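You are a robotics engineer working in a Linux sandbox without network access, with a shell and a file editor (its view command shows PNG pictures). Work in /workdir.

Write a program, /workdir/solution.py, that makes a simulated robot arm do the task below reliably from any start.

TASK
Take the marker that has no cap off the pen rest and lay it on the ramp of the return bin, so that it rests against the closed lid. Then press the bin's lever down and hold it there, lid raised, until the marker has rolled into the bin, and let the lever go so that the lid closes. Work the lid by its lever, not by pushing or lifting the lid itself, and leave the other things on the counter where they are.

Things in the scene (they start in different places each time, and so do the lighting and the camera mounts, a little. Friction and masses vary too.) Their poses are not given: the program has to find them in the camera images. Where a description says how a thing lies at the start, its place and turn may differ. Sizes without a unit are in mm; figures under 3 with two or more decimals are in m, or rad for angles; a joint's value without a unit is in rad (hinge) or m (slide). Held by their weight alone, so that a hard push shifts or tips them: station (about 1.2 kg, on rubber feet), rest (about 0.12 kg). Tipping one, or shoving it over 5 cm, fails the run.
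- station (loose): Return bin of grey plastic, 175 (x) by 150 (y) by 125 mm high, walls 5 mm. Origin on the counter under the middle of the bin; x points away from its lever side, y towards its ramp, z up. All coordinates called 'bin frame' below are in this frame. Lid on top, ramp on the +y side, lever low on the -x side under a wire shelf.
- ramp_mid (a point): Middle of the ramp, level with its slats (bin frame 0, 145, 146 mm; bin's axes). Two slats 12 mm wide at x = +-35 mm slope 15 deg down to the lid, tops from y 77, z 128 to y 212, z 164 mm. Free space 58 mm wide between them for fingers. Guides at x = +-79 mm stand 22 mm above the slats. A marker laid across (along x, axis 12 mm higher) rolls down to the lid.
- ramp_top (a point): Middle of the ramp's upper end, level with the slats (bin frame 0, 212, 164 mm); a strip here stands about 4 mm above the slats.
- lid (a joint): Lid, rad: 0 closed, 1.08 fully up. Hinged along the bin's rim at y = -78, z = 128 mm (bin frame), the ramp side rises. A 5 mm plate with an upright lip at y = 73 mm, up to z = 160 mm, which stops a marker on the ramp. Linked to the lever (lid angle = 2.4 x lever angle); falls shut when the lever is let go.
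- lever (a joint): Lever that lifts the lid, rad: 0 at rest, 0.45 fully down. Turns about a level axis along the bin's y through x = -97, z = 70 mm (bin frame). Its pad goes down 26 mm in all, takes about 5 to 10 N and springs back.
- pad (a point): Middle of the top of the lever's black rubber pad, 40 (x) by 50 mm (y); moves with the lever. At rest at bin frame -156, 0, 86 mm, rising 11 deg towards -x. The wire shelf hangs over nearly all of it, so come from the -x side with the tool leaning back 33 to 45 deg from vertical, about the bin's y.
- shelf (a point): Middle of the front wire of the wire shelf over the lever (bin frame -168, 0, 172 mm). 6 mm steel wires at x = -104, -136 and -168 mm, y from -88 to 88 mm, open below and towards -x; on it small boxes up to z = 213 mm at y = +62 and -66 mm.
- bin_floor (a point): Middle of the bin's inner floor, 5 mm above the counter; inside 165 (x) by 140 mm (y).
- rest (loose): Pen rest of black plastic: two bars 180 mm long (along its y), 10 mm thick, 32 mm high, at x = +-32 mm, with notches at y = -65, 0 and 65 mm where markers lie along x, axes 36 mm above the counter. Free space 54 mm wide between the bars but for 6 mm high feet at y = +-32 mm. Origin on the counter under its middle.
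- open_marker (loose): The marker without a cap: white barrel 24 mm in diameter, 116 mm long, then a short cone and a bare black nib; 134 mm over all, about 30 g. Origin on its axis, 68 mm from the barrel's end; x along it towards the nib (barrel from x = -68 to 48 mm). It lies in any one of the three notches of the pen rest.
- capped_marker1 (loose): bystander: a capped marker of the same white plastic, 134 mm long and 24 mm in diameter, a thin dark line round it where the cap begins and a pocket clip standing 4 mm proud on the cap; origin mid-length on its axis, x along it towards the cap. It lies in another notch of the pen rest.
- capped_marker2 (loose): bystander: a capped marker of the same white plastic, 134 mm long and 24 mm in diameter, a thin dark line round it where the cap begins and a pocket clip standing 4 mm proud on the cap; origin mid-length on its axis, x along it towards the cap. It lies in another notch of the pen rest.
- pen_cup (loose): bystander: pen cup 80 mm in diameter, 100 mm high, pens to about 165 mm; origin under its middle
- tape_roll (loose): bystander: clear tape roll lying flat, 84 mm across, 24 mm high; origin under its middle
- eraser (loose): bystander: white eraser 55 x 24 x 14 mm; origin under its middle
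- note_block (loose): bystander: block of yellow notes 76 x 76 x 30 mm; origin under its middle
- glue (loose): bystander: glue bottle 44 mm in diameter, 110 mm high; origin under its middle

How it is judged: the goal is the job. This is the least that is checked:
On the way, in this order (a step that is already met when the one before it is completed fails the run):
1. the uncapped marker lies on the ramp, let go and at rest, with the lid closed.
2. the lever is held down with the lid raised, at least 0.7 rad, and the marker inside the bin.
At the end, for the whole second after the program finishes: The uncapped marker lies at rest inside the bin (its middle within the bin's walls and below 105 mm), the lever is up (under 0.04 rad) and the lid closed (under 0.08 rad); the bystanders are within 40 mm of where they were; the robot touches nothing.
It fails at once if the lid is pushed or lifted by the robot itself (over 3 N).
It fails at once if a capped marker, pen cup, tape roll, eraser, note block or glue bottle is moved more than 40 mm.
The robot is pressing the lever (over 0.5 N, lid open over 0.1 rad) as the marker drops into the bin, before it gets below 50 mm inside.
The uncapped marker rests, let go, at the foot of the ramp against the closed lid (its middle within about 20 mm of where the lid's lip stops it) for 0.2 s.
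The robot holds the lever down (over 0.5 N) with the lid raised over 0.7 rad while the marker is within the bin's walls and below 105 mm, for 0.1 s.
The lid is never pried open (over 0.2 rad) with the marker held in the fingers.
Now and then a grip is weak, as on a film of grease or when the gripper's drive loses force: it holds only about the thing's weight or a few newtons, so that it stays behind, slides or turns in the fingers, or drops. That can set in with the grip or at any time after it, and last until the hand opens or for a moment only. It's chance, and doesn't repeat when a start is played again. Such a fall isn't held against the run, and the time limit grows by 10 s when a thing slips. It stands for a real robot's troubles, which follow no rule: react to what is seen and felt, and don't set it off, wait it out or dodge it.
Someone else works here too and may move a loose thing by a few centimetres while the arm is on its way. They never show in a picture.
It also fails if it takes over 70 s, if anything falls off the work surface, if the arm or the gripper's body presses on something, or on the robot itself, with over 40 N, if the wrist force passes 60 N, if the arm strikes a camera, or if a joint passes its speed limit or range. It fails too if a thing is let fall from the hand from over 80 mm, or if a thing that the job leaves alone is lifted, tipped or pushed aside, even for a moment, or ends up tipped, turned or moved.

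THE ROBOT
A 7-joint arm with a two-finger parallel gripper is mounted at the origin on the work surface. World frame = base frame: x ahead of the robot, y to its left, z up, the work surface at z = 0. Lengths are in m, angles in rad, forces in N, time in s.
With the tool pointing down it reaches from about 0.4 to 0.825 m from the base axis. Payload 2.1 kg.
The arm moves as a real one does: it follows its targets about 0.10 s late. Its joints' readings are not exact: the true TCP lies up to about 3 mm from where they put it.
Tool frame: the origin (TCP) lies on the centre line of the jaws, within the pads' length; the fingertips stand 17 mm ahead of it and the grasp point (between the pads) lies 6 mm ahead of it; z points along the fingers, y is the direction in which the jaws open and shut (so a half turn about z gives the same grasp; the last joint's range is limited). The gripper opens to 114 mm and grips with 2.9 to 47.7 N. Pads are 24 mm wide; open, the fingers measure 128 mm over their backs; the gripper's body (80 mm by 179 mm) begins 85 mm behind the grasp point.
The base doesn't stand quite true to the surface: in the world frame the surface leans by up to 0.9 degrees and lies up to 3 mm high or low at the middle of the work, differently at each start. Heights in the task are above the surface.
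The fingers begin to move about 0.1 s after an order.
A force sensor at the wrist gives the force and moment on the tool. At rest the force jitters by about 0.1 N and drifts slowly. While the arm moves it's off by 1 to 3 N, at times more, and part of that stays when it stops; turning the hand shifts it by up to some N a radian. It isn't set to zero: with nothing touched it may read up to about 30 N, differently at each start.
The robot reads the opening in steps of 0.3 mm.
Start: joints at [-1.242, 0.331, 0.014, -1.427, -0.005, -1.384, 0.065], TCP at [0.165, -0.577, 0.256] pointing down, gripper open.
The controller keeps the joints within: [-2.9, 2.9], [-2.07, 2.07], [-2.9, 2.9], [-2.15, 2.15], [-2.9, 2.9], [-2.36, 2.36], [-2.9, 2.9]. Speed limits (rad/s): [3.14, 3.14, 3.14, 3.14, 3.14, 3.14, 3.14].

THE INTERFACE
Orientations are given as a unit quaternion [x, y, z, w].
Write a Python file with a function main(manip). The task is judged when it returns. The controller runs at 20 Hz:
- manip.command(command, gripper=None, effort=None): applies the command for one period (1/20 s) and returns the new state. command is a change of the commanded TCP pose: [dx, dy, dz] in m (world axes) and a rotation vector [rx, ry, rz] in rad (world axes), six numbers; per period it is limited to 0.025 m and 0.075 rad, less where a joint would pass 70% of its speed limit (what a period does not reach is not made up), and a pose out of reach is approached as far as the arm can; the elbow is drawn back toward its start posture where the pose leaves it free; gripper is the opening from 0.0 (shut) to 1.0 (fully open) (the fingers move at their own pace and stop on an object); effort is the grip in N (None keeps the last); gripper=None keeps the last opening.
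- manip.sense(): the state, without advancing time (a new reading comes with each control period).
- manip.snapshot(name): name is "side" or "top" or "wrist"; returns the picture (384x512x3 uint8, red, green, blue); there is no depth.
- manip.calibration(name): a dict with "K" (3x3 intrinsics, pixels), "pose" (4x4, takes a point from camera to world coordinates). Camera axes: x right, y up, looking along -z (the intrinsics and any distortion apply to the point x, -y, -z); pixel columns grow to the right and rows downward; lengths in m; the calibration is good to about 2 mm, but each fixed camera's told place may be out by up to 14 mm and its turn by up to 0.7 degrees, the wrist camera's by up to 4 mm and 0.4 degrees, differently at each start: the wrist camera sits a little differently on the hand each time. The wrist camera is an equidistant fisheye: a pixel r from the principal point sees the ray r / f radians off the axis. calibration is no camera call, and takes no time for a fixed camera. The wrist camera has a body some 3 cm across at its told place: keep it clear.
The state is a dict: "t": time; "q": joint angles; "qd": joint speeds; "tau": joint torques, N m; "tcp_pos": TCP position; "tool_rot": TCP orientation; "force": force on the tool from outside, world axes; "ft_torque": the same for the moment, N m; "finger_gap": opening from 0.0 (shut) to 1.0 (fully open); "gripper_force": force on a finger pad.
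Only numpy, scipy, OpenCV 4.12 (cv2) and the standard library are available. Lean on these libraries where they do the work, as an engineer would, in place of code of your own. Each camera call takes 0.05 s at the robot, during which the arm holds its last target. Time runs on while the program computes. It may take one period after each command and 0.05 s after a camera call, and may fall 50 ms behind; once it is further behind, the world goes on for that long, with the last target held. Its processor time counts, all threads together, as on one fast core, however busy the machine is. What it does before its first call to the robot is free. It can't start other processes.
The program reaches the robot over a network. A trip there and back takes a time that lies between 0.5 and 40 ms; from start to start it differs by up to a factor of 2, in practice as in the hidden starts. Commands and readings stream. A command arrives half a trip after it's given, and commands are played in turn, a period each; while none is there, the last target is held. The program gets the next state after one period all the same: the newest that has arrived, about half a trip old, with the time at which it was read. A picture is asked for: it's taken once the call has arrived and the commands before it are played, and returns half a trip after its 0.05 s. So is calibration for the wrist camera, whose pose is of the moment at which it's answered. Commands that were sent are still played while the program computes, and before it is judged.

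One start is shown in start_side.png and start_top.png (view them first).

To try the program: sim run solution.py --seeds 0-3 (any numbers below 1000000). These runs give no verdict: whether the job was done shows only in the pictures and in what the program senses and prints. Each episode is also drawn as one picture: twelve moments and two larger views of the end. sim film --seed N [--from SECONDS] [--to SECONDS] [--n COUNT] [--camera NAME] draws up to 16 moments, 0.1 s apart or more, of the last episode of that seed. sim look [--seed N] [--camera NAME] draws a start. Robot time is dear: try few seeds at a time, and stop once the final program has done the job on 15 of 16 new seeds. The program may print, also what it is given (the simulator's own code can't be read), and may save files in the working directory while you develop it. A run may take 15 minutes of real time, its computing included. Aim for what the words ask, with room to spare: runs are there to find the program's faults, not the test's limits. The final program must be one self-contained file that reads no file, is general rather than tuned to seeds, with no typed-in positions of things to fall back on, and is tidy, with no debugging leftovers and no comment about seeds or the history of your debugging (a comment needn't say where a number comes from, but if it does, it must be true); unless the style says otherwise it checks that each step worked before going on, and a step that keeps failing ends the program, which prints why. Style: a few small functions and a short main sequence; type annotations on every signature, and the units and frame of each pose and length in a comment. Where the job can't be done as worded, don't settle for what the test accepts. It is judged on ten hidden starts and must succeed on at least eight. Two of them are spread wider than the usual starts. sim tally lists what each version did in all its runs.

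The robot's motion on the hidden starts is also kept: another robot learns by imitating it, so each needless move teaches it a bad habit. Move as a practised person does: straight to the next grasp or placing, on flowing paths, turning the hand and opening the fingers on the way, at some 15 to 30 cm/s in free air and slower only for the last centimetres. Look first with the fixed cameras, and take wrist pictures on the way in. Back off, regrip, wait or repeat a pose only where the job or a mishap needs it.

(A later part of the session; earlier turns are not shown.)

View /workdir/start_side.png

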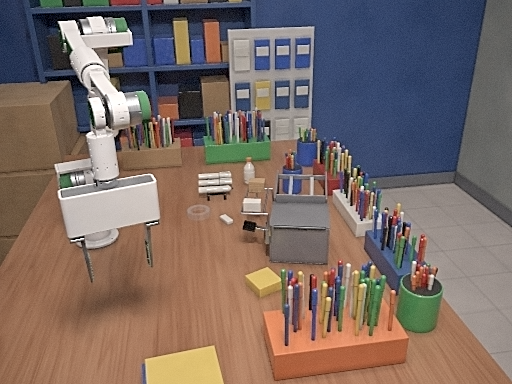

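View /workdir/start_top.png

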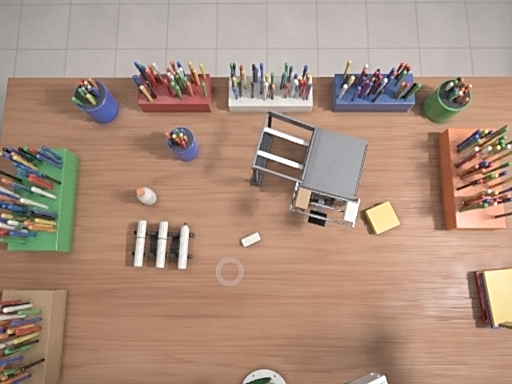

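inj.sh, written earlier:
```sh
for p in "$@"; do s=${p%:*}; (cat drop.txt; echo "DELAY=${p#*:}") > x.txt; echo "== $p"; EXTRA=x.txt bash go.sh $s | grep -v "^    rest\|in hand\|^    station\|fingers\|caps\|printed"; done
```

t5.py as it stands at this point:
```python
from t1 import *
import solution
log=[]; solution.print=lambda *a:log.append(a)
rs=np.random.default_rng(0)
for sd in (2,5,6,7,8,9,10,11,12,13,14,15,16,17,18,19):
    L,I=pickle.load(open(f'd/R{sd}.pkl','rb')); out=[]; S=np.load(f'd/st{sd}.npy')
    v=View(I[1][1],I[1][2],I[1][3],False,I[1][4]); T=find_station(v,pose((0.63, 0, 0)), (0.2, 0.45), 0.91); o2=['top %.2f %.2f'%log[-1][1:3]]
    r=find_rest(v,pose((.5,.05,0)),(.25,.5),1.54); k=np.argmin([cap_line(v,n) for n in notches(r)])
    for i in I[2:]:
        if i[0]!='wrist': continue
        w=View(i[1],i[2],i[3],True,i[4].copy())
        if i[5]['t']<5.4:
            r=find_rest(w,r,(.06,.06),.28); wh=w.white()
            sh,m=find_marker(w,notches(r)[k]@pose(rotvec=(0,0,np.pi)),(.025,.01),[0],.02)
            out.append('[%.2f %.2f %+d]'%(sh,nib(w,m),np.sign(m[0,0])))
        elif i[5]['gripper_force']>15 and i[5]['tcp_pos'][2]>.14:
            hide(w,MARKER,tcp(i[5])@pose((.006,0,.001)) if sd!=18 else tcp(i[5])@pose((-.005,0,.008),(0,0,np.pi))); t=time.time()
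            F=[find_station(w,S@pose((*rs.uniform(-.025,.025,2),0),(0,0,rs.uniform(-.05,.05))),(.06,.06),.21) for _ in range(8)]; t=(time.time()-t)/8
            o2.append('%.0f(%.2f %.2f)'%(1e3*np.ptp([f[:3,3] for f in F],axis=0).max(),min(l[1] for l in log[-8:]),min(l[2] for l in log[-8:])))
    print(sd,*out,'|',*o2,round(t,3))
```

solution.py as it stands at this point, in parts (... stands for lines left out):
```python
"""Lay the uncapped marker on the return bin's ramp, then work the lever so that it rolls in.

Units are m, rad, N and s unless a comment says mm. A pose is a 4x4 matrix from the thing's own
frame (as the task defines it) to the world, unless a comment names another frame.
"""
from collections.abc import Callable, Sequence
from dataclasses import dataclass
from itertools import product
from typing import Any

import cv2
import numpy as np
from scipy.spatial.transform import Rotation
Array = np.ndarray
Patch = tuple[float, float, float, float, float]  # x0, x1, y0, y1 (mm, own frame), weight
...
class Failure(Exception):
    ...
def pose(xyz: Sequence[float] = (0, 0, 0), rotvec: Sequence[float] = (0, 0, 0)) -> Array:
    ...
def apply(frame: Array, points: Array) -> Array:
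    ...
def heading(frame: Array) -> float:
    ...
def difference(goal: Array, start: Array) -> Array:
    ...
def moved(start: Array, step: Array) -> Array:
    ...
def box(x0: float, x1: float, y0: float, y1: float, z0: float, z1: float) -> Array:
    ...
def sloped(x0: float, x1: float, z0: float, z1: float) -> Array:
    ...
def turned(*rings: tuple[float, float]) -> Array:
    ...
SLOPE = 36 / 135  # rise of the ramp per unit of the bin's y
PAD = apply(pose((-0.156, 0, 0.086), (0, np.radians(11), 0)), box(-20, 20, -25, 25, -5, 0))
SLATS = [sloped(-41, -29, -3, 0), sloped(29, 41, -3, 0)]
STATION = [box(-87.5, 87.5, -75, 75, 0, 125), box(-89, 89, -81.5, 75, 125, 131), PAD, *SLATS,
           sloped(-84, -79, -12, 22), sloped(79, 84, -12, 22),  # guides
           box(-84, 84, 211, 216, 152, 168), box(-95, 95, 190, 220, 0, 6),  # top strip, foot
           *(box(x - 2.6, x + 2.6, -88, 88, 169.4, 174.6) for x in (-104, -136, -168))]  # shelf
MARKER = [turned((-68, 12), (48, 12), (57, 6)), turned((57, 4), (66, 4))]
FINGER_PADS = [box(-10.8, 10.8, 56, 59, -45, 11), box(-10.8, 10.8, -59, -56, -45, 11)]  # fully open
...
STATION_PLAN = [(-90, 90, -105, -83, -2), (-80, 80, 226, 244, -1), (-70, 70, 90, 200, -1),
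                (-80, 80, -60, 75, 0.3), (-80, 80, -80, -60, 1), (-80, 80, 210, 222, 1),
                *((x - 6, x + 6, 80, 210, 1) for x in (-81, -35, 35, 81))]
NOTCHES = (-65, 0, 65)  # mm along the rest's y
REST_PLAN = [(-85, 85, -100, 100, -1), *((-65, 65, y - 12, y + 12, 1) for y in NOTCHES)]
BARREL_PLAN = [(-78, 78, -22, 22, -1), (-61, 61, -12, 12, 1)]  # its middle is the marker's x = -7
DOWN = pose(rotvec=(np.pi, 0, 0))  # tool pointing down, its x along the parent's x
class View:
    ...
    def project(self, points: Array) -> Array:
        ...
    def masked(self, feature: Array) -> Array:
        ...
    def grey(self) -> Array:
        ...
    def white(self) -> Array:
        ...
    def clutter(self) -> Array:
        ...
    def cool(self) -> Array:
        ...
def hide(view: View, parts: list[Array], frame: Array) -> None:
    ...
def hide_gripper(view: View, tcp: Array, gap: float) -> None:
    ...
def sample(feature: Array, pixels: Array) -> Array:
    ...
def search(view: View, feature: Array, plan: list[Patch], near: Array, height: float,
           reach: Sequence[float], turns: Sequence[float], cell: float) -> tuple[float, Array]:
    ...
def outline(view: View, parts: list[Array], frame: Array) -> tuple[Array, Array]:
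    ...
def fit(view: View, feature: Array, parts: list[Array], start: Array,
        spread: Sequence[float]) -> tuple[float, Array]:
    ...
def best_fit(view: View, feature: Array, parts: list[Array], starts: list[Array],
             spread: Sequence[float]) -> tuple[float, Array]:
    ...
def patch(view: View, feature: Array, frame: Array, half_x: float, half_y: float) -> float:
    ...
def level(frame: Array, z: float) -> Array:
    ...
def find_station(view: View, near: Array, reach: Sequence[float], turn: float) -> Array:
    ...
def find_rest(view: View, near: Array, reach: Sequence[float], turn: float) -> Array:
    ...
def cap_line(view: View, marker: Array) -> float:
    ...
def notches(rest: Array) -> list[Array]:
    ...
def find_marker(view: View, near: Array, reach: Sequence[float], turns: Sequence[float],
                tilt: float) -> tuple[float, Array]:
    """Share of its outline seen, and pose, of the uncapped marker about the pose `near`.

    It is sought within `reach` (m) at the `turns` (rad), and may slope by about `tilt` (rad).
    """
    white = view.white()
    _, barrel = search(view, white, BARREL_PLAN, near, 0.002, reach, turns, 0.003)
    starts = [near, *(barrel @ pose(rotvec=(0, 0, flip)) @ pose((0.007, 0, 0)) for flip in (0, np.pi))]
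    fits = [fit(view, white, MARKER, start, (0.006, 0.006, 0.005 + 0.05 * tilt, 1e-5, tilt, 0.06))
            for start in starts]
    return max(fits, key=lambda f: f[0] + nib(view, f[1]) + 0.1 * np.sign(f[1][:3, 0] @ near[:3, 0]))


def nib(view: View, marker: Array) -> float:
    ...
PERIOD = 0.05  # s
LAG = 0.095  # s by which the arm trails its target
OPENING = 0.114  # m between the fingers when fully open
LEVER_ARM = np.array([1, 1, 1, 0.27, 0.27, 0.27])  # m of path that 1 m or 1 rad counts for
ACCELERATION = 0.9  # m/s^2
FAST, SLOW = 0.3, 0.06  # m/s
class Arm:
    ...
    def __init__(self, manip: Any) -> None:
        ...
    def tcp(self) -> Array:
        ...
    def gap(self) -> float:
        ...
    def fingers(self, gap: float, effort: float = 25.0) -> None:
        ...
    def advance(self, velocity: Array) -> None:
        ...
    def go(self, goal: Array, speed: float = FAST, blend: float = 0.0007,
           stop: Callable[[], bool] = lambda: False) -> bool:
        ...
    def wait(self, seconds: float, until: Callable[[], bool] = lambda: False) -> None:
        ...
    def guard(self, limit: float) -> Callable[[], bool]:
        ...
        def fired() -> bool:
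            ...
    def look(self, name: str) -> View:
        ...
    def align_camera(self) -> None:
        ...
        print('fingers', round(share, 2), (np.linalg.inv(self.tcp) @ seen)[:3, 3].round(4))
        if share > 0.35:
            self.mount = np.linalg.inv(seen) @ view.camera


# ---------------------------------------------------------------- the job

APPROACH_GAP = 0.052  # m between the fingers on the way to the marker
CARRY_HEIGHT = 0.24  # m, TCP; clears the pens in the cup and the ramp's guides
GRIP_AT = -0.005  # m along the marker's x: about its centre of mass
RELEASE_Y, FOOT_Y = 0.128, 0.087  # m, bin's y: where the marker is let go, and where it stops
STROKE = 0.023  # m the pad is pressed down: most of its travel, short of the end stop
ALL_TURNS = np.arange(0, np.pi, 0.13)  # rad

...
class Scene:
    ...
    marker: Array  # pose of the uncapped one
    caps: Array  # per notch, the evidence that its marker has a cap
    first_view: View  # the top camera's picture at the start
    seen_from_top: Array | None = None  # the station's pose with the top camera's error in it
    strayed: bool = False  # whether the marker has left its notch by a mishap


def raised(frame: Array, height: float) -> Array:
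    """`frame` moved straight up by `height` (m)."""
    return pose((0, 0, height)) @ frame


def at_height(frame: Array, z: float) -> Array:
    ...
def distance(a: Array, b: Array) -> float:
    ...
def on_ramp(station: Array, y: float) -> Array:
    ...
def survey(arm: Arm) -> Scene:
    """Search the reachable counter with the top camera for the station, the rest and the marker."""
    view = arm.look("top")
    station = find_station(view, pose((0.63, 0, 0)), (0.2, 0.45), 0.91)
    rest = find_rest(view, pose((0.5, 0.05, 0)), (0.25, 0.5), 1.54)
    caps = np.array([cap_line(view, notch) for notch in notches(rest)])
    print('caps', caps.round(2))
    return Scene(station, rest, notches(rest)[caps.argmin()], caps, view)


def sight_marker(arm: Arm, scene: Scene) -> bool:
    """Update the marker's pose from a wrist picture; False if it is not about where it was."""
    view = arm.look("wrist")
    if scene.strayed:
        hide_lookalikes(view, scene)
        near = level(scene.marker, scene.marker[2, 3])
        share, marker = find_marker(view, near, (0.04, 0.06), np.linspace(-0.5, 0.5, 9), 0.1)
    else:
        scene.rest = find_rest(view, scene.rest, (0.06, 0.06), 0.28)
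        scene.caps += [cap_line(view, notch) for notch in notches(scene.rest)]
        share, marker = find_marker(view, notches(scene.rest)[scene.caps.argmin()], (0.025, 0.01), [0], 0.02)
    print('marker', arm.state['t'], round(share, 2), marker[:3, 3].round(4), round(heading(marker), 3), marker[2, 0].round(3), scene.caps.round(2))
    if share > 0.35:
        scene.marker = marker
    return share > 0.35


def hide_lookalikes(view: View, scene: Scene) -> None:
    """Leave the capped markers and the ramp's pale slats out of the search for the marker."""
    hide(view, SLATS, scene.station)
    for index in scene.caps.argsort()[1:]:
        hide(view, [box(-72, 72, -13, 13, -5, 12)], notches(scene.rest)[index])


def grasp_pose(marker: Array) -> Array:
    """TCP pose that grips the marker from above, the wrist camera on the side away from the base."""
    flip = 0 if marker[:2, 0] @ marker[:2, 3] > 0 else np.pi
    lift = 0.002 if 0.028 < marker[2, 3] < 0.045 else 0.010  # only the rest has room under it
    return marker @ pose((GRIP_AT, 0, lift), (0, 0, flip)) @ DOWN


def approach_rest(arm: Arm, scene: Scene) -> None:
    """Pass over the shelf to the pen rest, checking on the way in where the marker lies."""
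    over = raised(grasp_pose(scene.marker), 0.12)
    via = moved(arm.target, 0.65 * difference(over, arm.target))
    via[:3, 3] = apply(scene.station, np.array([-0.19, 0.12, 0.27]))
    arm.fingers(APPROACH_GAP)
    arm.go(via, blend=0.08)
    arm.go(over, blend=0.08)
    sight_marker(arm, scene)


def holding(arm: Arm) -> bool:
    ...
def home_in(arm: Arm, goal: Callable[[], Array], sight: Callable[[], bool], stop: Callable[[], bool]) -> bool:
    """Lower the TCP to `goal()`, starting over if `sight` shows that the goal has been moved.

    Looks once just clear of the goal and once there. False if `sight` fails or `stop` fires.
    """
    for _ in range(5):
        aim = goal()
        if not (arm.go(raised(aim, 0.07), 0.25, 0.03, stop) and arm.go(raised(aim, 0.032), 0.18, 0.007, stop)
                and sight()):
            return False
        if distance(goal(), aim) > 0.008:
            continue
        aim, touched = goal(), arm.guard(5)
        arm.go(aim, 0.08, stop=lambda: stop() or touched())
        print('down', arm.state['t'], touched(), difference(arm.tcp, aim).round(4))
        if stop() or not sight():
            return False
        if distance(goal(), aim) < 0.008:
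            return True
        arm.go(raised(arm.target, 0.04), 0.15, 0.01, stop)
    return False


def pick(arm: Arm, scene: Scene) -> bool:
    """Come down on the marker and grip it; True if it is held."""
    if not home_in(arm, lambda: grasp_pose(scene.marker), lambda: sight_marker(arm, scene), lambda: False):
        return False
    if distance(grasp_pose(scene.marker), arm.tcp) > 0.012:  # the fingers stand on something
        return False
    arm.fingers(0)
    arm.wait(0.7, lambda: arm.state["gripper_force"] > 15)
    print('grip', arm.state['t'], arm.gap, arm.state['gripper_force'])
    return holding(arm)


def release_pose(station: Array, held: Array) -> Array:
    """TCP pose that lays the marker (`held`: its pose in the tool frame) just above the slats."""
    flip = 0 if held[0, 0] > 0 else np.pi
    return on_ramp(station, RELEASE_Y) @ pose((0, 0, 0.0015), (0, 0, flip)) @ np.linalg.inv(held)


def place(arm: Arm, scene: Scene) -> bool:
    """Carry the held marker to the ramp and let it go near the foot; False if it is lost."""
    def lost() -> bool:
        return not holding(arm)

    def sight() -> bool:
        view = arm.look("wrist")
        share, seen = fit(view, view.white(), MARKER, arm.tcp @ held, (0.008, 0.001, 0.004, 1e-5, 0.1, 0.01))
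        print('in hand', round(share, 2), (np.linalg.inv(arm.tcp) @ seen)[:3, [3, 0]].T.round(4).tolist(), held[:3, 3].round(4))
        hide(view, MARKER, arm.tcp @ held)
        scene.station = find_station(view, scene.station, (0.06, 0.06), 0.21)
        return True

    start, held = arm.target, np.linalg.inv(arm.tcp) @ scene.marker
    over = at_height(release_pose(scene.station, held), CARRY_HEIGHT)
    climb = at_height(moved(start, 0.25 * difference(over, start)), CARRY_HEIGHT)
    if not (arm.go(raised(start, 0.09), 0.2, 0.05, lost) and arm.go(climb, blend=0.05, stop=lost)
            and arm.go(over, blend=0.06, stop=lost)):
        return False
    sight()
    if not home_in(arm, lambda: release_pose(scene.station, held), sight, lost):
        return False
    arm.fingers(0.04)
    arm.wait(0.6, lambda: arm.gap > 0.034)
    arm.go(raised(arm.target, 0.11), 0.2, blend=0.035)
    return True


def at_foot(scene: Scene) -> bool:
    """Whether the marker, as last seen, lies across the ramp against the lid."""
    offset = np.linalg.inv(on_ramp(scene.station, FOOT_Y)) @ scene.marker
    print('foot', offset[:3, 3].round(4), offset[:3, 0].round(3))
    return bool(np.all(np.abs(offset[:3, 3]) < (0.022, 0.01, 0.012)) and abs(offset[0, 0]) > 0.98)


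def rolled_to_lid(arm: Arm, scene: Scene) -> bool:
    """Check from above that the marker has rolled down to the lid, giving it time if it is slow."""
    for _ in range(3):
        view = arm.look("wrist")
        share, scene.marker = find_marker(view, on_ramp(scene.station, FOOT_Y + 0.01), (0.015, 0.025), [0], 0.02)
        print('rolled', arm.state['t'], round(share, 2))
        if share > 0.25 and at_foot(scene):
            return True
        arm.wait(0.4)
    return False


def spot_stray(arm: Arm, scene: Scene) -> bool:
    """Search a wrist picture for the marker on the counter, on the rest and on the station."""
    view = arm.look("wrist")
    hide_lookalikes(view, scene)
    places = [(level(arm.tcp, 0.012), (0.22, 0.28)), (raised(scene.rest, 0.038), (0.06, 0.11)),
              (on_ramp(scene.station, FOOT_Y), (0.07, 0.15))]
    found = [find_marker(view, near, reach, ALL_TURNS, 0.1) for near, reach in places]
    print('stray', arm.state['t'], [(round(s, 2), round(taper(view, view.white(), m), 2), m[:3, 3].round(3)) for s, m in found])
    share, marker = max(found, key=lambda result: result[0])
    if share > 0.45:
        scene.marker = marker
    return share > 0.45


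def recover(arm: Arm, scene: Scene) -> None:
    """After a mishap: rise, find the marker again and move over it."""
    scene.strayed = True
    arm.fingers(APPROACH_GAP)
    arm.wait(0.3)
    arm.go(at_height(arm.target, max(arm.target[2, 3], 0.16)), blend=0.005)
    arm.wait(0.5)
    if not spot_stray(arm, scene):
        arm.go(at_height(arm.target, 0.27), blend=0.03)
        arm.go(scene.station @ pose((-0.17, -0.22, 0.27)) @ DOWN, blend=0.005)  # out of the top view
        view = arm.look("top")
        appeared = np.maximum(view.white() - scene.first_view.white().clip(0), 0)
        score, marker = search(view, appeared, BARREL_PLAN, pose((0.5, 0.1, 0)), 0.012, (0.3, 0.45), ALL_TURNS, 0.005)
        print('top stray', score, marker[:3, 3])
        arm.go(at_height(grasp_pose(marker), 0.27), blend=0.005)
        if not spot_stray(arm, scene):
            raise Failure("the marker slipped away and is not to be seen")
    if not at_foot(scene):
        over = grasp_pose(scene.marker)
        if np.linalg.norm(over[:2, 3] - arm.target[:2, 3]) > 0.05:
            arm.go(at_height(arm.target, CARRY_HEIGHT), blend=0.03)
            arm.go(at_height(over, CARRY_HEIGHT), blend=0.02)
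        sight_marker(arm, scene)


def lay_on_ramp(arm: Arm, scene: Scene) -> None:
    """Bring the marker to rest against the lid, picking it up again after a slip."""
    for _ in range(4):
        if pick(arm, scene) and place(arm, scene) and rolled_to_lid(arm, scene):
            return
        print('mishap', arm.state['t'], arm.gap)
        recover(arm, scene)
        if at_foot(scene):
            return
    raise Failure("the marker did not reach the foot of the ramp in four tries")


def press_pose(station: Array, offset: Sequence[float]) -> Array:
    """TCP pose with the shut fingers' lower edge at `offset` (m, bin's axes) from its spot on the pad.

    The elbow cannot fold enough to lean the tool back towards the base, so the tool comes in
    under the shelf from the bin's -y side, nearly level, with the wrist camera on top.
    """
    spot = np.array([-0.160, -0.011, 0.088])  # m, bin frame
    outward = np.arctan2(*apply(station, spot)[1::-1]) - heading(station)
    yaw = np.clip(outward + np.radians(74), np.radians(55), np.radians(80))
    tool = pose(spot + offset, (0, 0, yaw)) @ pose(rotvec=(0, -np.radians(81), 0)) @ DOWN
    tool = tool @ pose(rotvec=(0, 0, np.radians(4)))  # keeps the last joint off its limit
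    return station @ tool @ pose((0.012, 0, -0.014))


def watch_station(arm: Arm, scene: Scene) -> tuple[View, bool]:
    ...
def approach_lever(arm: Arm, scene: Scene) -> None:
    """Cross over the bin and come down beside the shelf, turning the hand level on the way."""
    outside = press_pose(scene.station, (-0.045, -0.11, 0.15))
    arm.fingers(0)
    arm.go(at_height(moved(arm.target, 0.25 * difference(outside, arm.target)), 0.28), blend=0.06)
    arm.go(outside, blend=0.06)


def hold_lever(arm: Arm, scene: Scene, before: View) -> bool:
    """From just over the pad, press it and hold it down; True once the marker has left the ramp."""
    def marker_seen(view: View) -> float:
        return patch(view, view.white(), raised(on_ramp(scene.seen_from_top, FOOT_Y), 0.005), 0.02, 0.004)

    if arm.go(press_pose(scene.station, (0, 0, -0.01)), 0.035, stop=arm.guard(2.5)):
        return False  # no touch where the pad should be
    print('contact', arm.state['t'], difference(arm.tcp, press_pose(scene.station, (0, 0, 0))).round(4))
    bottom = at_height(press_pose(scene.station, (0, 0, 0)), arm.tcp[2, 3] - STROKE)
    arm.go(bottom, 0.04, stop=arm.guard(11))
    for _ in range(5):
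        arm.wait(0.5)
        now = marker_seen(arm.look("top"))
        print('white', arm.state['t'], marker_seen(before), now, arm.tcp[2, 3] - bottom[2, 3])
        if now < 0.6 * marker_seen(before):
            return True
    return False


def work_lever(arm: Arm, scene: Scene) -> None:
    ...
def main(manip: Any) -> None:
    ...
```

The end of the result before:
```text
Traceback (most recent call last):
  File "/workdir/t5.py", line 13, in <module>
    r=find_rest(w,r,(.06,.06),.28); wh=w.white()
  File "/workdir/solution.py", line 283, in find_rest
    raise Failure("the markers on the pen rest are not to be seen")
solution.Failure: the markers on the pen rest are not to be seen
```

```bash
cd /workdir; sed -i "s/if i\[0\]!='wrist': continue/if i[0]!='wrist' or i[5]['t']<2.9: continue/" t5.py; OMP_NUM_THREADS=1 python3 t5.py
```

```text
2 [0.70 0.33 +1] [0.73 0.52 +1] [0.71 0.50 +1] | top 0.79 0.50 0(0.54 0.39) 0(0.61 0.54) 0(0.66 0.48) 0(0.59 0.53) 0(0.56 0.48) 0.089
5 [0.74 0.39 +1] [0.66 0.37 +1] [0.65 0.29 +1] | top 0.80 0.53 0(0.63 0.50) 0(0.58 0.44) 0(0.45 0.40) 0.086
6 [0.70 0.03 -1] [0.75 0.23 +1] [0.75 0.46 +1] | top 0.86 0.49 0(0.57 0.45) 0(0.60 0.50) 0(0.50 0.49) 0.122
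7 [0.75 0.32 +1] [0.80 0.33 +1] [0.87 0.00 -1] | top 0.71 0.42 0(0.66 0.43) 0(0.61 0.48) 0(0.59 0.43) 0.086
8 [0.78 0.41 +1] [0.77 0.42 +1] [0.71 0.49 +1] | top 0.83 0.49 0(0.71 0.43) 0(0.63 0.48) 0(0.62 0.44) 0(0.62 0.45) 0(0.54 0.42) 0.1
9 [0.51 0.31 +1] [0.71 0.22 +1] [0.65 0.36 +1] | top 0.83 0.49 1(0.60 0.40) 0(0.59 0.43) 0(0.45 0.43) 0(0.60 0.40) 0(0.45 0.39) 0.126
10 [0.70 0.40 +1] [0.67 0.46 +1] [0.67 0.46 +1] | top 0.84 0.52 0(0.67 0.50) 0(0.62 0.49) 0(0.60 0.46) 0.087
11 [0.78 0.13 +1] [0.78 0.40 +1] [0.75 0.52 +1] | top 0.80 0.55 1(0.75 0.37) 0(0.64 0.54) 0(0.55 0.49) 0.101
12 [0.80 0.00 -1] [0.80 0.35 +1] [0.74 0.37 +1] | top 0.78 0.51 0.101
13 [0.68 0.44 +1] [0.67 0.27 +1] [0.71 0.00 -1] | top 0.77 0.46 0(0.70 0.45) 0(0.55 0.43) 0(0.58 0.44) 0(0.46 0.40) 0.129
14 [0.76 0.33 +1] [0.76 0.34 +1] [0.67 0.34 +1] | top 0.70 0.43 0(0.62 0.40) 0(0.60 0.42) 0(0.48 0.43) 0.136
15 [0.79 0.00 -1] [0.76 0.35 +1] [0.76 0.36 +1] | top 0.67 0.46 0.136
16 [0.75 0.25 +1] [0.71 0.45 +1] [0.72 0.45 +1] | top 0.83 0.50 0(0.57 0.42) 0(0.57 0.49) 0(0.57 0.47) 0(0.45 0.45) 0.113
17 [0.71 0.44 +1] [0.69 0.36 +1] [0.74 0.00 -1] | top 0.84 0.51 0(0.70 0.48) 0(0.55 0.41) 0(0.49 0.39) 0.119
18 [0.78 0.29 +1] [0.76 0.21 +1] [0.72 0.43 +1] | top 0.79 0.57 0(0.70 0.35) 0(0.57 0.55) 0(0.58 0.55) 0(0.57 0.49) 0(0.54 0.51) 0(0.54 0.54) 0.126
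19 [0.86 0.00 -1] [0.76 0.45 +1] [0.72 0.49 +1] | top 0.76 0.48 0(0.70 0.31) 0(0.61 0.52) 0(0.60 0.46) 0.123
```

```bash
cd /workdir; python3 - <<'E'
s=open('solution.py').read()
def rep(a,b,new):
    global s
    i=s.index(a); j=s.index(b,i); s=s[:i]+new+s[j:]
s=s.replace("f[0] + nib(view, f[1]) + 0.1 * np.sign","f[0] + 2 * nib(view, f[1]) + 0.06 * np.sign")
s=s.replace("from dataclasses import dataclass","from dataclasses import dataclass, field")
rep("APPROACH_GAP =","def raised(",'''REST_GAP, STRAY_GAP = 0.052, 0.040  # m between the fingers coming down on the marker
CARRY_HEIGHT = 0.24  # m, TCP; clears the pens in the cup, the shelf's boxes and the ramp
INNER_REACH = 0.445  # m: the wrist, 0.32 m behind the TCP, comes no nearer to the base's axis
MASS_CENTRE = -0.005  # m along the marker's x
RELEASE_Y, FOOT_Y = 0.128, 0.087  # m, bin's y: where the marker is let go, and where it stops
STROKE = 0.023  # m the pad is pressed down: most of its travel, short of the end stop
ALL_TURNS = np.arange(0, np.pi, 0.13)  # rad
# Blocks round the ramp, and round the bin with its shelf: low and high corner (m, bin frame).
STATION_BULK = np.array([[(-90, 75, 0), (90, 220, 190)], [(-171, -91, 0), (90, 91, 213)]]) / 1000
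# Points all over the gripper's body, and the wrist camera (m, tool frame).
HAND = np.array([*product((-30, 30), range(-90, 91, 30), (-85, -130, -178)), (86, -7, -163)]) / 1000


@dataclass
class Grip:
    """How the hand takes the marker."""
    facing: Array  # world direction that the tool's x, and so the wrist camera, should be nearer to
    offset: float = 0.0  # m from the marker's centre of mass, towards the camera's side
    lean: float = 0.0  # rad from upright, towards the camera's side


@dataclass
class Scene:
    """What is known of the things on the counter."""
    station: Array  # pose
    rest: Array  # pose
    marker: Array  # pose of the uncapped one
    caps: Array  # per notch, the evidence that its marker has a cap
    grip: Grip
    first_view: View  # the top camera's picture at the start
    seen_from_top: Array | None = None  # the station's pose with the top camera's error in it
    strayed: bool = False  # whether a mishap may have taken the marker out of its notch
    blocked: list[Array] = field(default_factory=list)  # TCP poses the hand could not get down to


''')
s=s.replace('''    return Scene(station, rest, notches(rest)[caps.argmin()], caps, view)''','''    marker = notches(rest)[caps.argmin()]
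    lean = np.clip((INNER_REACH - np.linalg.norm(marker[:2, 3])) / 0.32, 0, 0.35)
    return Scene(station, rest, marker, caps, Grip(marker[:3, 3], lean=lean), view)''')
s=s.replace('''        near = level(scene.marker, scene.marker[2, 3])
        share, marker = find_marker(view, near, (0.04, 0.06), np.linspace(-0.5, 0.5, 9), 0.1)
''','''        near = level(scene.marker, scene.marker[2, 3])
        share, marker = find_marker(view, near, (0.04, 0.06), np.linspace(-0.5, 0.5, 9), 0.1)
        if marker[2, 3] < 0.024 and abs(marker[2, 0]) < 0.12:  # flat on the counter
            marker = level(marker, (marker[2, 3] + scene.station[2, 3] + 0.012) / 2)
''')
rep("def grasp_pose","def approach_rest",'''def in_notch(marker: Array) -> bool:
    """Whether the marker lies at the height of the pen rest's notches."""
    return 0.027 < marker[2, 3] < 0.046


def grasp_pose(marker: Array, grip: Grip) -> Array:
    """TCP pose that takes the marker: deep on the rest, elsewhere with the fingertips only."""
    flip = 0 if marker[:2, 0] @ grip.facing[:2] > 0 else np.pi
    lift = 0.002 if in_notch(marker) else 0.010 + 0.01 * abs(grip.lean)
    return (marker @ pose((MASS_CENTRE, 0, lift), (0, 0, flip))
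            @ pose((grip.offset, 0, 0), (0, grip.lean, 0)) @ DOWN)


def choose_grip(view: View, scene: Scene) -> Grip:
    """The grip on a strayed marker that leaves the most room for the fingers and the hand."""
    clutter = view.masked(view.clutter())

    def cost(grip: Grip) -> float:
        tcp = grasp_pose(scene.marker, grip)
        hand = apply(np.linalg.inv(scene.station) @ tcp, HAND)[:, None]
        room = np.maximum(STATION_BULK[:, 0] - hand, hand - STATION_BULK[:, 1]).max(axis=2).min()
        wrist = np.linalg.norm(apply(tcp, np.array([0, 0, -0.32]))[:2])
        turn = np.arccos(np.clip(tcp[:2, 0] @ tcp[:2, 3] / np.linalg.norm(tcp[:2, 3]), -1, 1))
        if room < 0.003 or wrist < INNER_REACH - 0.02 or turn > 2.2:
            return np.inf
        fingers = sum(patch(view, clutter, tcp @ pose((0, y, 0.005)), 0.016, 0.007) for y in (-0.025, 0.025))
        body = patch(view, clutter, tcp @ pose((0, 0, -0.085)), 0.04, 0.1)
        tried = sum(distance(tcp, other) < 0.015 for other in scene.blocked)
        return (fingers + 2 * body + tried + 40 * max(0, 0.015 - room)
                + 3 * abs(grip.offset) + 0.5 * abs(grip.lean) + 0.1 * turn)

    offsets = [0.0] if in_notch(scene.marker) else np.linspace(-0.04, 0.04, 5)
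    grips = [Grip(side * scene.marker[:3, 0], offset, lean)
             for side in (-1, 1) for offset in offsets for lean in np.linspace(-0.5, 0.5, 5)]
    best = min(grips, key=cost)
    print('grip choice', best, cost(best))
    if cost(best) == np.inf:
        raise Failure("the marker has fallen where the hand cannot get at it")
    return best


''')
s=s.replace("over = raised(grasp_pose(scene.marker), 0.12)","over = raised(grasp_pose(scene.marker, scene.grip), 0.12)").replace("    arm.fingers(APPROACH_GAP)\n    arm.go(via","    arm.fingers(REST_GAP)\n    arm.go(via")
s=s.replace('''        print('down',''','''        if touched():
            arm.go(raised(arm.tcp, 0.001), SLOW, 0.001)
        print('down',''').replace("for _ in range(5):\n        aim = goal()","for _ in range(6):\n        aim = goal()")
rep("def pick(","    arm.fingers(0)\n",'''def pick(arm: Arm, scene: Scene) -> bool:
    """Come down on the marker and grip it; True if it is held."""
    def goal() -> Array:
        return grasp_pose(scene.marker, scene.grip)

    bumped = arm.guard(12)
    if not home_in(arm, goal, lambda: sight_marker(arm, scene), bumped) or distance(goal(), arm.tcp) > 0.007:
        scene.blocked.append(goal())
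        return False
''')
rep("def release_pose","def at_foot",'''def release_pose(station: Array, held: Array) -> Array:
    """TCP pose that lays the marker (`held`: its pose in the tool frame) just above the slats."""
    flip = 0 if held[0, 0] > 0 else np.pi
    return on_ramp(station, RELEASE_Y) @ pose((0, 0, 0.002), (0, 0, flip)) @ np.linalg.inv(held)


def check_hold(view: View, tcp: Array, held: Array) -> Array:
    """The marker's pose in the tool frame: `held`, unless the picture shows that it has slipped."""
    white, spread = view.white(), (0.008, 0.001, 0.004, 1e-5, 0.1, 0.01)
    share, seen = fit(view, white, MARKER, tcp @ held, spread)
    if share < 0.3:
        slips = [pose((x, 0, 0), (0, turn, 0)) for x in (-0.015, 0, 0.015) for turn in np.linspace(-0.6, 0.6, 5)]
        share, seen = best_fit(view, white, MARKER, [tcp @ held @ slip for slip in slips], spread)
    print('in hand', round(share, 2), difference(np.linalg.inv(tcp) @ seen, held).round(3))
    change = difference(seen, tcp @ held)
    slipped = np.linalg.norm(change[:3]) > 0.006 or np.linalg.norm(change[3:]) > 0.15
    return np.linalg.inv(tcp) @ seen if share > 0.3 and slipped else held


def place(arm: Arm, scene: Scene) -> bool:
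    """Carry the held marker to the ramp and let it go near the foot; False if it is lost."""
    def lost() -> bool:
        return not holding(arm)

    def sight() -> bool:
        nonlocal held
        view = arm.look("wrist")
        held = check_hold(view, arm.tcp, held)
        hide(view, MARKER, arm.tcp @ held)
        scene.station = find_station(view, scene.station, (0.06, 0.06), 0.21)
        return True

    start, held = arm.target, np.linalg.inv(arm.tcp) @ scene.marker
    over = at_height(release_pose(scene.station, held), CARRY_HEIGHT)
    # A strayed marker may lie close to tall things, so it is lifted clear before it is carried.
    lift = at_height(start, CARRY_HEIGHT) if scene.strayed else raised(start, 0.09)
    climb = at_height(moved(start, 0.25 * difference(over, start)), CARRY_HEIGHT)
    if not (arm.go(lift, 0.2, 0.05, lost) and arm.go(climb, FAST, 0.05, lost) and arm.go(over, FAST, 0.06, lost)
            and sight() and home_in(arm, lambda: release_pose(scene.station, held), sight, lost)):
        if holding(arm):
            raise Failure("the ramp's place keeps changing")
        return False
    arm.fingers(STRAY_GAP)
    arm.wait(0.6, lambda: arm.gap > 0.034)
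    arm.go(raised(arm.target, 0.11), 0.2, blend=0.035)
    return True


''')
s=s.replace("(0.022, 0.01, 0.012)","(0.03, 0.01, 0.012)")
rep("def spot_stray","def lay_on_ramp",'''def spot_stray(arm: Arm, scene: Scene) -> bool:
    """Search a wrist picture for the marker on the counter, on the rest and on the station."""
    view = arm.look("wrist")
    hide_lookalikes(view, scene)
    places = [(level(arm.tcp, 0.012), (0.22, 0.28)), (raised(scene.rest, 0.038), (0.06, 0.11)),
              (on_ramp(scene.station, FOOT_Y), (0.07, 0.15))]
    found = [find_marker(view, near, reach, ALL_TURNS, 0.1) for near, reach in places]
    print('stray', arm.state['t'], [(round(float(s), 2), round(nib(view, m), 2), m[:3, 3].round(3)) for s, m in found])
    share, marker = max(found, key=lambda f: f[0] + nib(view, f[1]))
    if share > 0.5:
        scene.marker = marker
    return share > 0.5


def find_stray(arm: Arm, scene: Scene) -> None:
    """After a mishap, rise and find the marker: from the wrist, or failing that from the top."""
    scene.strayed = True
    arm.fingers(max(STRAY_GAP, arm.gap))
    arm.wait(0.3)
    arm.go(at_height(arm.target, max(arm.target[2, 3], 0.2)), blend=0.005)
    arm.wait(0.5)
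    if spot_stray(arm, scene):
        return
    arm.go(at_height(arm.target, 0.27), blend=0.03)
    arm.go(scene.station @ pose((-0.17, -0.22, 0.27)) @ DOWN, blend=0.005)  # out of the top camera's way
    view = arm.look("top")
    appeared = np.maximum(view.white() - scene.first_view.white().clip(0), 0)
    score, marker = search(view, appeared, BARREL_PLAN, pose((0.55, 0.1, 0)), 0.012, (0.3, 0.45), ALL_TURNS, 0.005)
    print('top stray', score, marker[:3, 3])
    arm.go(pose((*marker[:2, 3], 0.27), (0, 0, np.arctan2(*marker[1::-1, 3]))) @ DOWN, blend=0.005)
    arm.wait(0.2)
    if not spot_stray(arm, scene):
        raise Failure("the marker has slipped away and is not to be seen")


def approach_stray(arm: Arm, scene: Scene) -> None:
    """Move over the strayed marker, choose a grip, and turn the hand to it above everything else."""
    if np.linalg.norm(scene.marker[:2, 3] - arm.target[:2, 3]) > 0.04:
        over = at_height(arm.target, CARRY_HEIGHT)
        arm.go(over, blend=0.03)
        over[:2, 3] = scene.marker[:2, 3]
        arm.go(over, blend=0.005)
        sight_marker(arm, scene)
    scene.grip = choose_grip(arm.look("wrist"), scene)
    arm.fingers(REST_GAP if in_notch(scene.marker) else STRAY_GAP)
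    arm.go(at_height(grasp_pose(scene.marker, scene.grip), arm.target[2, 3]), blend=0.01)


''')
rep("def lay_on_ramp","def press_pose",'''def lay_on_ramp(arm: Arm, scene: Scene) -> None:
    """Bring the marker to rest against the lid, picking it up again after a slip."""
    for attempt in range(5):
        if attempt:
            approach_stray(arm, scene)
        if pick(arm, scene) and place(arm, scene) and rolled_to_lid(arm, scene):
            return
        print('mishap', arm.state['t'], arm.gap)
        find_stray(arm, scene)
        if at_foot(scene):
            return
    raise Failure("the marker did not reach the foot of the ramp in five tries")


''')
open('solution.py','w').write(s)
E
OMP_NUM_THREADS=1 python3 t5.py | cut -c1-60; bash inj.sh 16:0.0 18:0.8 20:0.25 21:1.0 22:1.5 23:1.9
```

```text
2 [0.70 0.33 +1] [0.73 0.52 +1] [0.71 0.50 +1] | top 0.79 0.
5 [0.74 0.39 +1] [0.66 0.37 +1] [0.65 0.29 +1] | top 0.80 0.
6 [0.75 0.16 +1] [0.75 0.23 +1] [0.75 0.46 +1] | top 0.86 0.
7 [0.75 0.32 +1] [0.80 0.33 +1] [0.75 0.20 +1] | top 0.71 0.
8 [0.78 0.41 +1] [0.77 0.42 +1] [0.71 0.49 +1] | top 0.83 0.
9 [0.51 0.31 +1] [0.71 0.22 +1] [0.65 0.36 +1] | top 0.83 0.
10 [0.70 0.40 +1] [0.67 0.46 +1] [0.67 0.46 +1] | top 0.84 0
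11 [0.78 0.13 +1] [0.78 0.40 +1] [0.75 0.52 +1] | top 0.80 0
12 [0.69 0.16 +1] [0.80 0.35 +1] [0.74 0.37 +1] | top 0.78 0
13 [0.68 0.44 +1] [0.67 0.27 +1] [0.71 0.17 +1] | top 0.77 0
14 [0.76 0.33 +1] [0.76 0.34 +1] [0.67 0.34 +1] | top 0.70 0
15 [0.64 0.27 +1] [0.76 0.35 +1] [0.76 0.36 +1] | top 0.67 0
16 [0.75 0.25 +1] [0.71 0.45 +1] [0.72 0.45 +1] | top 0.83 0
17 [0.71 0.44 +1] [0.69 0.36 +1] [0.65 0.27 +1] | top 0.84 0
18 [0.78 0.29 +1] [0.76 0.21 +1] [0.72 0.43 +1] | top 0.79 0
19 [0.74 0.25 +1] [0.76 0.45 +1] [0.72 0.49 +1] | top 0.76 0
== 16:0.0
seed 16: ran (21.92 s)
  peaks (forces smoothed over 0.04 s; joint_speed as a share of its limit): {'wrist_N': 8.97, 'joint_speed': 0.57}; upsets: ['station was moved 20 mm at 12.0 s']
    marker 3.25 0.75 [0.424  0.2243 0.0359] 0.224 0.001 [0.76 0.78 0.03]
    marker 4.0083 0.72 [0.4248 0.2233 0.0374] 0.227 0.001 [1.29 1.3  0.04]
    down 4.6083 False [-0.0001 -0.0007  0.0016 -0.0011  0.0027 -0.001 ]
    marker 4.6083 0.72 [0.4256 0.2237 0.0393] 0.229 -0.0 [1.85 1.86 0.05]
    grip 5.0583 0.02354701426809935 25.00007003545761
    mishap 5.6083 0.017516681345781222
    stray 6.6583 [(0.72, 0.12, array([0.424, 0.226, 0.016])), (0.71, 0.2, array([0.427, 0.223, 0.038])), (0.0, 0.0, array([ 0.635, -0.206,  0.143]))]
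    foot [-0.2826  0.3846 -0.1045] [0.919 0.394 0.009]
    marker 7.3083 0.76 [0.4268 0.2228 0.039 ] 0.224 0.008 [1.85 1.86 0.05]
    grip choice Grip(facing=array([0.97496253, 0.22223188, 0.00781419]), offset=0.0, lean=np.float64(0.0)) 1.5344750069265134
    marker 8.4583 0.73 [0.4263 0.2232 0.0396] 0.228 0.022 [1.85 1.86 0.05]
    down 9.0583 False [-0.0002 -0.0007  0.0016 -0.0016  0.0027 -0.0006]
    marker 9.0583 0.72 [0.4266 0.2235 0.0393] 0.229 0.002 [1.85 1.86 0.05]
    grip 9.5167 0.02354701426809935 25.00034809112549
    down 13.5667 False [-0.0007  0.0006  0.0012  0.0006  0.0023 -0.0001]
    rolled 14.3667 0.38
    foot [-0.0001  0.002   0.0012] [0.999 0.032 0.001]
    contact 18.325 [ 0.0002 -0.0009 -0.0035  0.0121  0.0008 -0.0029]
    white 19.475 1.0 0.26164448261260986 -0.0018265637028792026
    lid [170.80324074074073, 170.68287037037038]
    The marker is in the bin and the lid is closed.
seed 16 drawn, picture: /workdir/pics/film_38_16.png
== 18:0.8
seed 18: ran (27.44 s, 0.06 s of it while the program computed)
  peaks (forces smoothed over 0.04 s; joint_speed as a share of its limit): {'wrist_N': 24.0, 'joint_speed': 0.73}; upsets: ['station was moved 35 mm at 18.8 s']
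    marker 3.8 0.78 [0.4566 0.4178 0.0373] 0.073 0.0 [0.77 0.78 0.02]
    marker 4.5583 0.77 [0.4567 0.4149 0.0371] 0.07 -0.001 [1.47 1.51 0.02]
    down 5.2083 False [-0.0004  0.0006  0.0016 -0.0001  0.0004  0.0026]
    marker 5.2083 0.72 [0.4566 0.4148 0.0377] 0.07 0.001 [2.26 2.22 0.03]
    grip 5.6583 0.02354701426809935 24.99861180782318
    mishap 6.9583 0.017516681345781222
    stray 7.7583 [(0.77, 0.0, array([0.53 , 0.333, 0.013])), (0.75, 0.15, array([0.537, 0.327, 0.032])), (0.15, 0.0, array([0.696, 0.047, 0.14 ]))]
    foot [-0.1934  0.2946 -0.1104] [0.894 0.447 0.008]
    marker 8.5583 0.76 [0.5378 0.3284 0.0302] 0.271 0.014 [2.26 2.22 0.03]
    grip choice Grip(facing=array([0.96333254, 0.26796572, 0.01359399]), offset=0.0, lean=np.float64(0.0)) 1.055228113091642
    marker 10.2583 0.67 [0.5373 0.3276 0.033 ] 0.308 -0.052 [2.26 2.22 0.03]
    marker 10.9083 0.65 [0.5376 0.3278 0.0347] 0.311 -0.043 [2.26 2.22 0.03]
    down 11.5083 False [-0.0006 -0.0012  0.0015 -0.0015  0.003  -0.0017]
    marker 11.5083 0.19 [0.5351 0.3185 0.0445] 0.216 0.045 [2.26 2.22 0.03]
    mishap 11.5083 0.05197572661617051
    stray 13.1667 [(0.72, 0.0, array([0.536, 0.312, 0.017])), (0.78, 0.0, array([0.534, 0.313, 0.025])), (0.0, 0.09, array([ 0.626, -0.166,  0.143]))]
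    foot [-0.1925  0.2802 -0.118 ] [0.943 0.329 0.058]
    grip choice Grip(facing=array([0.99629258, 0.06311792, 0.05845709]), offset=np.float64(0.04), lean=np.float64(0.0)) 0.44908652035809304
    marker 14.5667 0.75 [0.5402 0.3141 0.0169] 0.043 0.0 [2.26 2.22 0.03]
    marker 14.8167 0.84 [0.5238 0.3131 0.015 ] -3.104 -0.0 [2.26 2.22 0.03]
    down 15.4167 False [ 0.0007 -0.0005  0.0016 -0.0002  0.0002  0.0001]
    marker 15.4167 0.72 [0.5225 0.3138 0.0149] -3.114 -0.0 [2.26 2.22 0.03]
    grip 15.7667 0.02354701426809935 24.976750910282135
    down 19.075 False [-0.0003  0.0006  0.0011  0.      0.0019 -0.0005]
    down 21.175 True [-0.0074 -0.0042  0.0325 -0.0111 -0.0621 -0.0025]
    down 22.8833 True [-0.002  -0.0013  0.0217  0.0067 -0.0068  0.0092]
    down 25.7917 False [-0.0059 -0.004   0.0414 -0.0028  0.0097 -0.0036]
    Stopped: the ramp's place keeps changing
seed 18 drawn, picture: /workdir/pics/film_39_18.png
== 20:0.25
seed 20: ran (21.92 s, 0.05 s of it while the program computed)
  peaks (forces smoothed over 0.04 s; joint_speed as a share of its limit): {'wrist_N': 8.17, 'joint_speed': 0.61}; upsets: ['station was moved 26 mm at 11.7 s']
    marker 3.3 0.75 [0.4546 0.2361 0.034 ] 0.295 0.001 [0.02 0.69 0.78]
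    marker 4.0583 0.75 [0.4558 0.237  0.0349] 0.301 0.001 [0.06 1.34 1.46]
    down 4.7083 False [-0.0016 -0.0002  0.0004 -0.0017  0.003   0.0016]
    marker 4.7083 0.76 [0.4561 0.2368 0.0344] 0.301 0.001 [0.1  1.96 2.18]
    grip 5.1583 0.02354701426809935 25.000114738941193
    mishap 5.9083 0.017516681345781222
    stray 6.7083 [(0.73, 0.1, array([0.452, 0.239, 0.016])), (0.71, 0.11, array([0.454, 0.236, 0.036])), (0.02, 0.12, array([ 0.634, -0.063,  0.143]))]
    foot [-0.212   0.277  -0.1071] [0.917 0.4   0.011]
    marker 7.3083 0.78 [0.454  0.2361 0.0347] 0.299 0.012 [0.1  1.96 2.18]
    grip choice Grip(facing=array([0.95563227, 0.29431029, 0.01218224]), offset=0.0, lean=np.float64(0.0)) 1.4699202319143878
    marker 8.5583 0.73 [0.4549 0.2362 0.0353] 0.298 0.011 [0.1  1.96 2.18]
    down 9.2083 False [-0.0002 -0.0005  0.0006 -0.0008  0.0009 -0.0025]
    marker 9.2083 0.74 [0.4552 0.2362 0.0348] 0.299 0.024 [0.1  1.96 2.18]
    grip 9.6667 0.02354701426809935 24.999941289424896
    down 13.4667 False [-0.0004 -0.0001  0.0014  0.0001  0.0017 -0.0003]
    rolled 14.2667 0.55
    foot [-0.0006  0.0017  0.0004] [1.    0.017 0.001]
    contact 18.275 [ 0.0005 -0.0005 -0.0046  0.0067  0.0009 -0.0024]
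    white 19.425 0.9990503787994385 0.08593205362558365 -0.0008978389204205572
    lid [148.90972222222223, 152.45138888888889]
    The marker is in the bin and the lid is closed.
seed 20 drawn, picture: /workdir/pics/film_40_20.png
== 21:1.0
seed 21: ran (31.72 s, 0.24 s of it while the program computed)
  peaks (forces smoothed over 0.04 s; joint_speed as a share of its limit): {'wrist_N': 9.97, 'joint_speed': 0.6}
    marker 4.1333 0.66 [0.4552 0.4716 0.035 ] -0.185 0.001 [0.82 0.84 0.01]
    marker 4.8833 0.75 [0.4545 0.4714 0.0346] -0.181 0.0 [1.45 1.48 0.02]
    down 5.4833 False [ 0.0001  0.      0.0019 -0.0001  0.0006  0.0023]
    marker 5.4833 0.73 [0.4564 0.4713 0.036 ] -0.18 -0.001 [2.09 2.11 0.03]
    grip 5.9333 0.02354701426809935 25.00005304813385
    mishap 7.4833 0.017516681345781222
    stray 8.2833 [(0.74, 0.0, array([0.629, 0.399, 0.009])), (0.96, 0.0, array([0.46 , 0.518, 0.044])), (0.27, 0.12, array([0.663, 0.098, 0.144]))]
    foot [-0.3504  0.4273 -0.0991] [-0.043  0.999 -0.023]
    marker 9.9 0.1 [0.4206 0.5461 0.0536] 1.674 0.024 [2.09 2.11 0.03]
    grip choice Grip(facing=array([ 0.22988677,  0.97293534, -0.02342866]), offset=0.0, lean=np.float64(0.0)) 0.18249235254868745
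    marker 12.6583 0.08 [0.4632 0.5171 0.0444] 1.309 0.006 [2.09 2.11 0.03]
    mishap 12.6583 0.05197572661617051
    stray 14.2083 [(0.63, 0.0, array([0.628, 0.406, 0.009])), (0.0, 0.0, array([0.444, 0.404, 0.038])), (0.0, 0.0, array([0.681, 0.012, 0.143]))]
    foot [-0.1582  0.3647 -0.1344] [-0.797  0.601  0.063]
    marker 15.4583 0.68 [0.6323 0.3966 0.0094] -0.924 -0.0 [2.09 2.11 0.03]
    grip choice Grip(facing=array([ 0.60245103, -0.79815585, -0.        ]), offset=np.float64(0.04), lean=np.float64(0.0)) 0.47485018207001006
    marker 18.9083 0.68 [0.6296 0.4    0.011 ] -0.925 -0.0 [2.09 2.11 0.03]
    down 19.5167 False [ 0.0002 -0.001   0.0015 -0.0004  0.0004  0.0029]
    marker 19.5167 0.62 [0.6299 0.4001 0.0114] -0.928 -0.0 [2.09 2.11 0.03]
    grip 19.8667 0.02354701426809935 24.97351348400116
    down 23.3167 False [-0.0003 -0.0001  0.0007  0.0003  0.0025 -0.0034]
    rolled 24.1167 0.65
    foot [ 0.0004  0.0005 -0.002 ] [1.    0.01  0.005]
    contact 28.175 [-0.0003 -0.001  -0.0016  0.009   0.0059 -0.0046]
    white 29.325 0.9998213648796082 0.2645018994808197 0.0008070730801638948
    lid [156.89814814814815, 156.9814814814815]
    The marker is in the bin and the lid is closed.
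seed 21 drawn, picture: /workdir/pics/film_41_21.png
== 22:1.5
seed 22: ran (23.22 s)
  peaks (forces smoothed over 0.04 s; joint_speed as a share of its limit): {'wrist_N': 9.08, 'joint_speed': 0.57}
    marker 3.6 0.78 [0.5148 0.3163 0.0333] 0.219 0.001 [0.01 0.78 0.7 ]
    marker 4.3583 0.78 [0.5158 0.3156 0.0336] 0.221 0.001 [0.02 1.43 1.29]
    down 5.0083 False [0.0001 0.0002 0.0018 0.0004 0.0002 0.0015]
    marker 5.0083 0.72 [0.5155 0.3155 0.0331] 0.22 0.0 [0.02 2.07 1.85]
    grip 5.4583 0.02354701426809935 24.99816656112671
    mishap 7.5583 0.017516681345781222
    stray 8.3583 [(0.8, 0.13, array([0.65 , 0.181, 0.009])), (0.0, 0.0, array([0.503, 0.379, 0.038])), (0.32, 0.28, array([ 0.696, -0.069,  0.15 ]))]
    foot [-0.0608  0.24   -0.1343] [-0.964  0.264 -0.031]
    marker 9.4083 0.74 [0.6527 0.1802 0.0106] 2.829 0.0 [0.02 2.07 1.85]
    grip choice Grip(facing=array([ 0.95146431, -0.30775911, -0.        ]), offset=np.float64(-0.04), lean=np.float64(0.0)) 0.5551727650340025
    marker 11.0583 0.69 [0.6525 0.1813 0.012 ] 2.828 0.0 [0.02 2.07 1.85]
    down 11.6583 False [-0.0004 -0.0008  0.0001 -0.001   0.0024  0.0002]
    marker 11.6583 0.68 [0.6523 0.1814 0.0121] 2.829 0.0 [0.02 2.07 1.85]
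    grip 12.0167 0.02354701426809935 24.999382495880127
    down 14.9167 False [-0.     -0.0002  0.0015  0.0011  0.002  -0.0036]
    rolled 15.7167 0.63
    foot [0.0086 0.0009 0.0016] [ 1.     0.004 -0.   ]
    contact 19.6667 [ 0.0006 -0.0009 -0.0026  0.0117  0.0004 -0.0029]
    white 20.7667 1.0 0.23886092007160187 -0.0019225169052859703
    lid [157.5625, 158.11342592592592]
    The marker is in the bin and the lid is closed.
seed 22 drawn, picture: /workdir/pics/film_42_22.png
== 23:1.9
seed 23: ran (16.11 s, 0.09 s of it while the program computed)
  peaks (forces smoothed over 0.04 s; joint_speed as a share of its limit): {'wrist_N': 8.03, 'joint_speed': 0.61}; upsets: ['station was moved 27 mm at 6.9 s']
    marker 3.2 0.76 [0.4395 0.2297 0.0348] -0.123 0.001 [0.83 0.02 0.89]
    marker 3.9583 0.78 [0.4407 0.2285 0.0375] -0.127 0.001 [1.46 0.05 1.55]
    down 4.5583 False [-0.0008 -0.001   0.0004 -0.0023  0.0038  0.0006]
    marker 4.5583 0.74 [0.4408 0.2286 0.0385] -0.124 0.0 [2.08 0.07 2.22]
    grip 5.0083 0.02354701426809935 24.99790996313095
    mishap 7.4083 0.017516681345781222
    stray 8.2583 [(0.42, 0.0, array([0.877, 0.078, 0.009])), (0.0, 0.0, array([0.441, 0.226, 0.038])), (0.6, 0.0, array([ 0.664, -0.144,  0.156]))]
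    foot [-0.0106 -0.0006  0.0045] [ 1.     0.019 -0.022]
    contact 12.45 [ 0.0006 -0.0009 -0.0047  0.0095  0.0006 -0.0024]
    white 13.6 1.0 0.33203479647636414 -0.0010071596333158656
    lid [212.25, 212.34259259259258]
    The marker is in the bin and the lid is closed.
seed 23 drawn, picture: /workdir/pics/film_43_23.png
```

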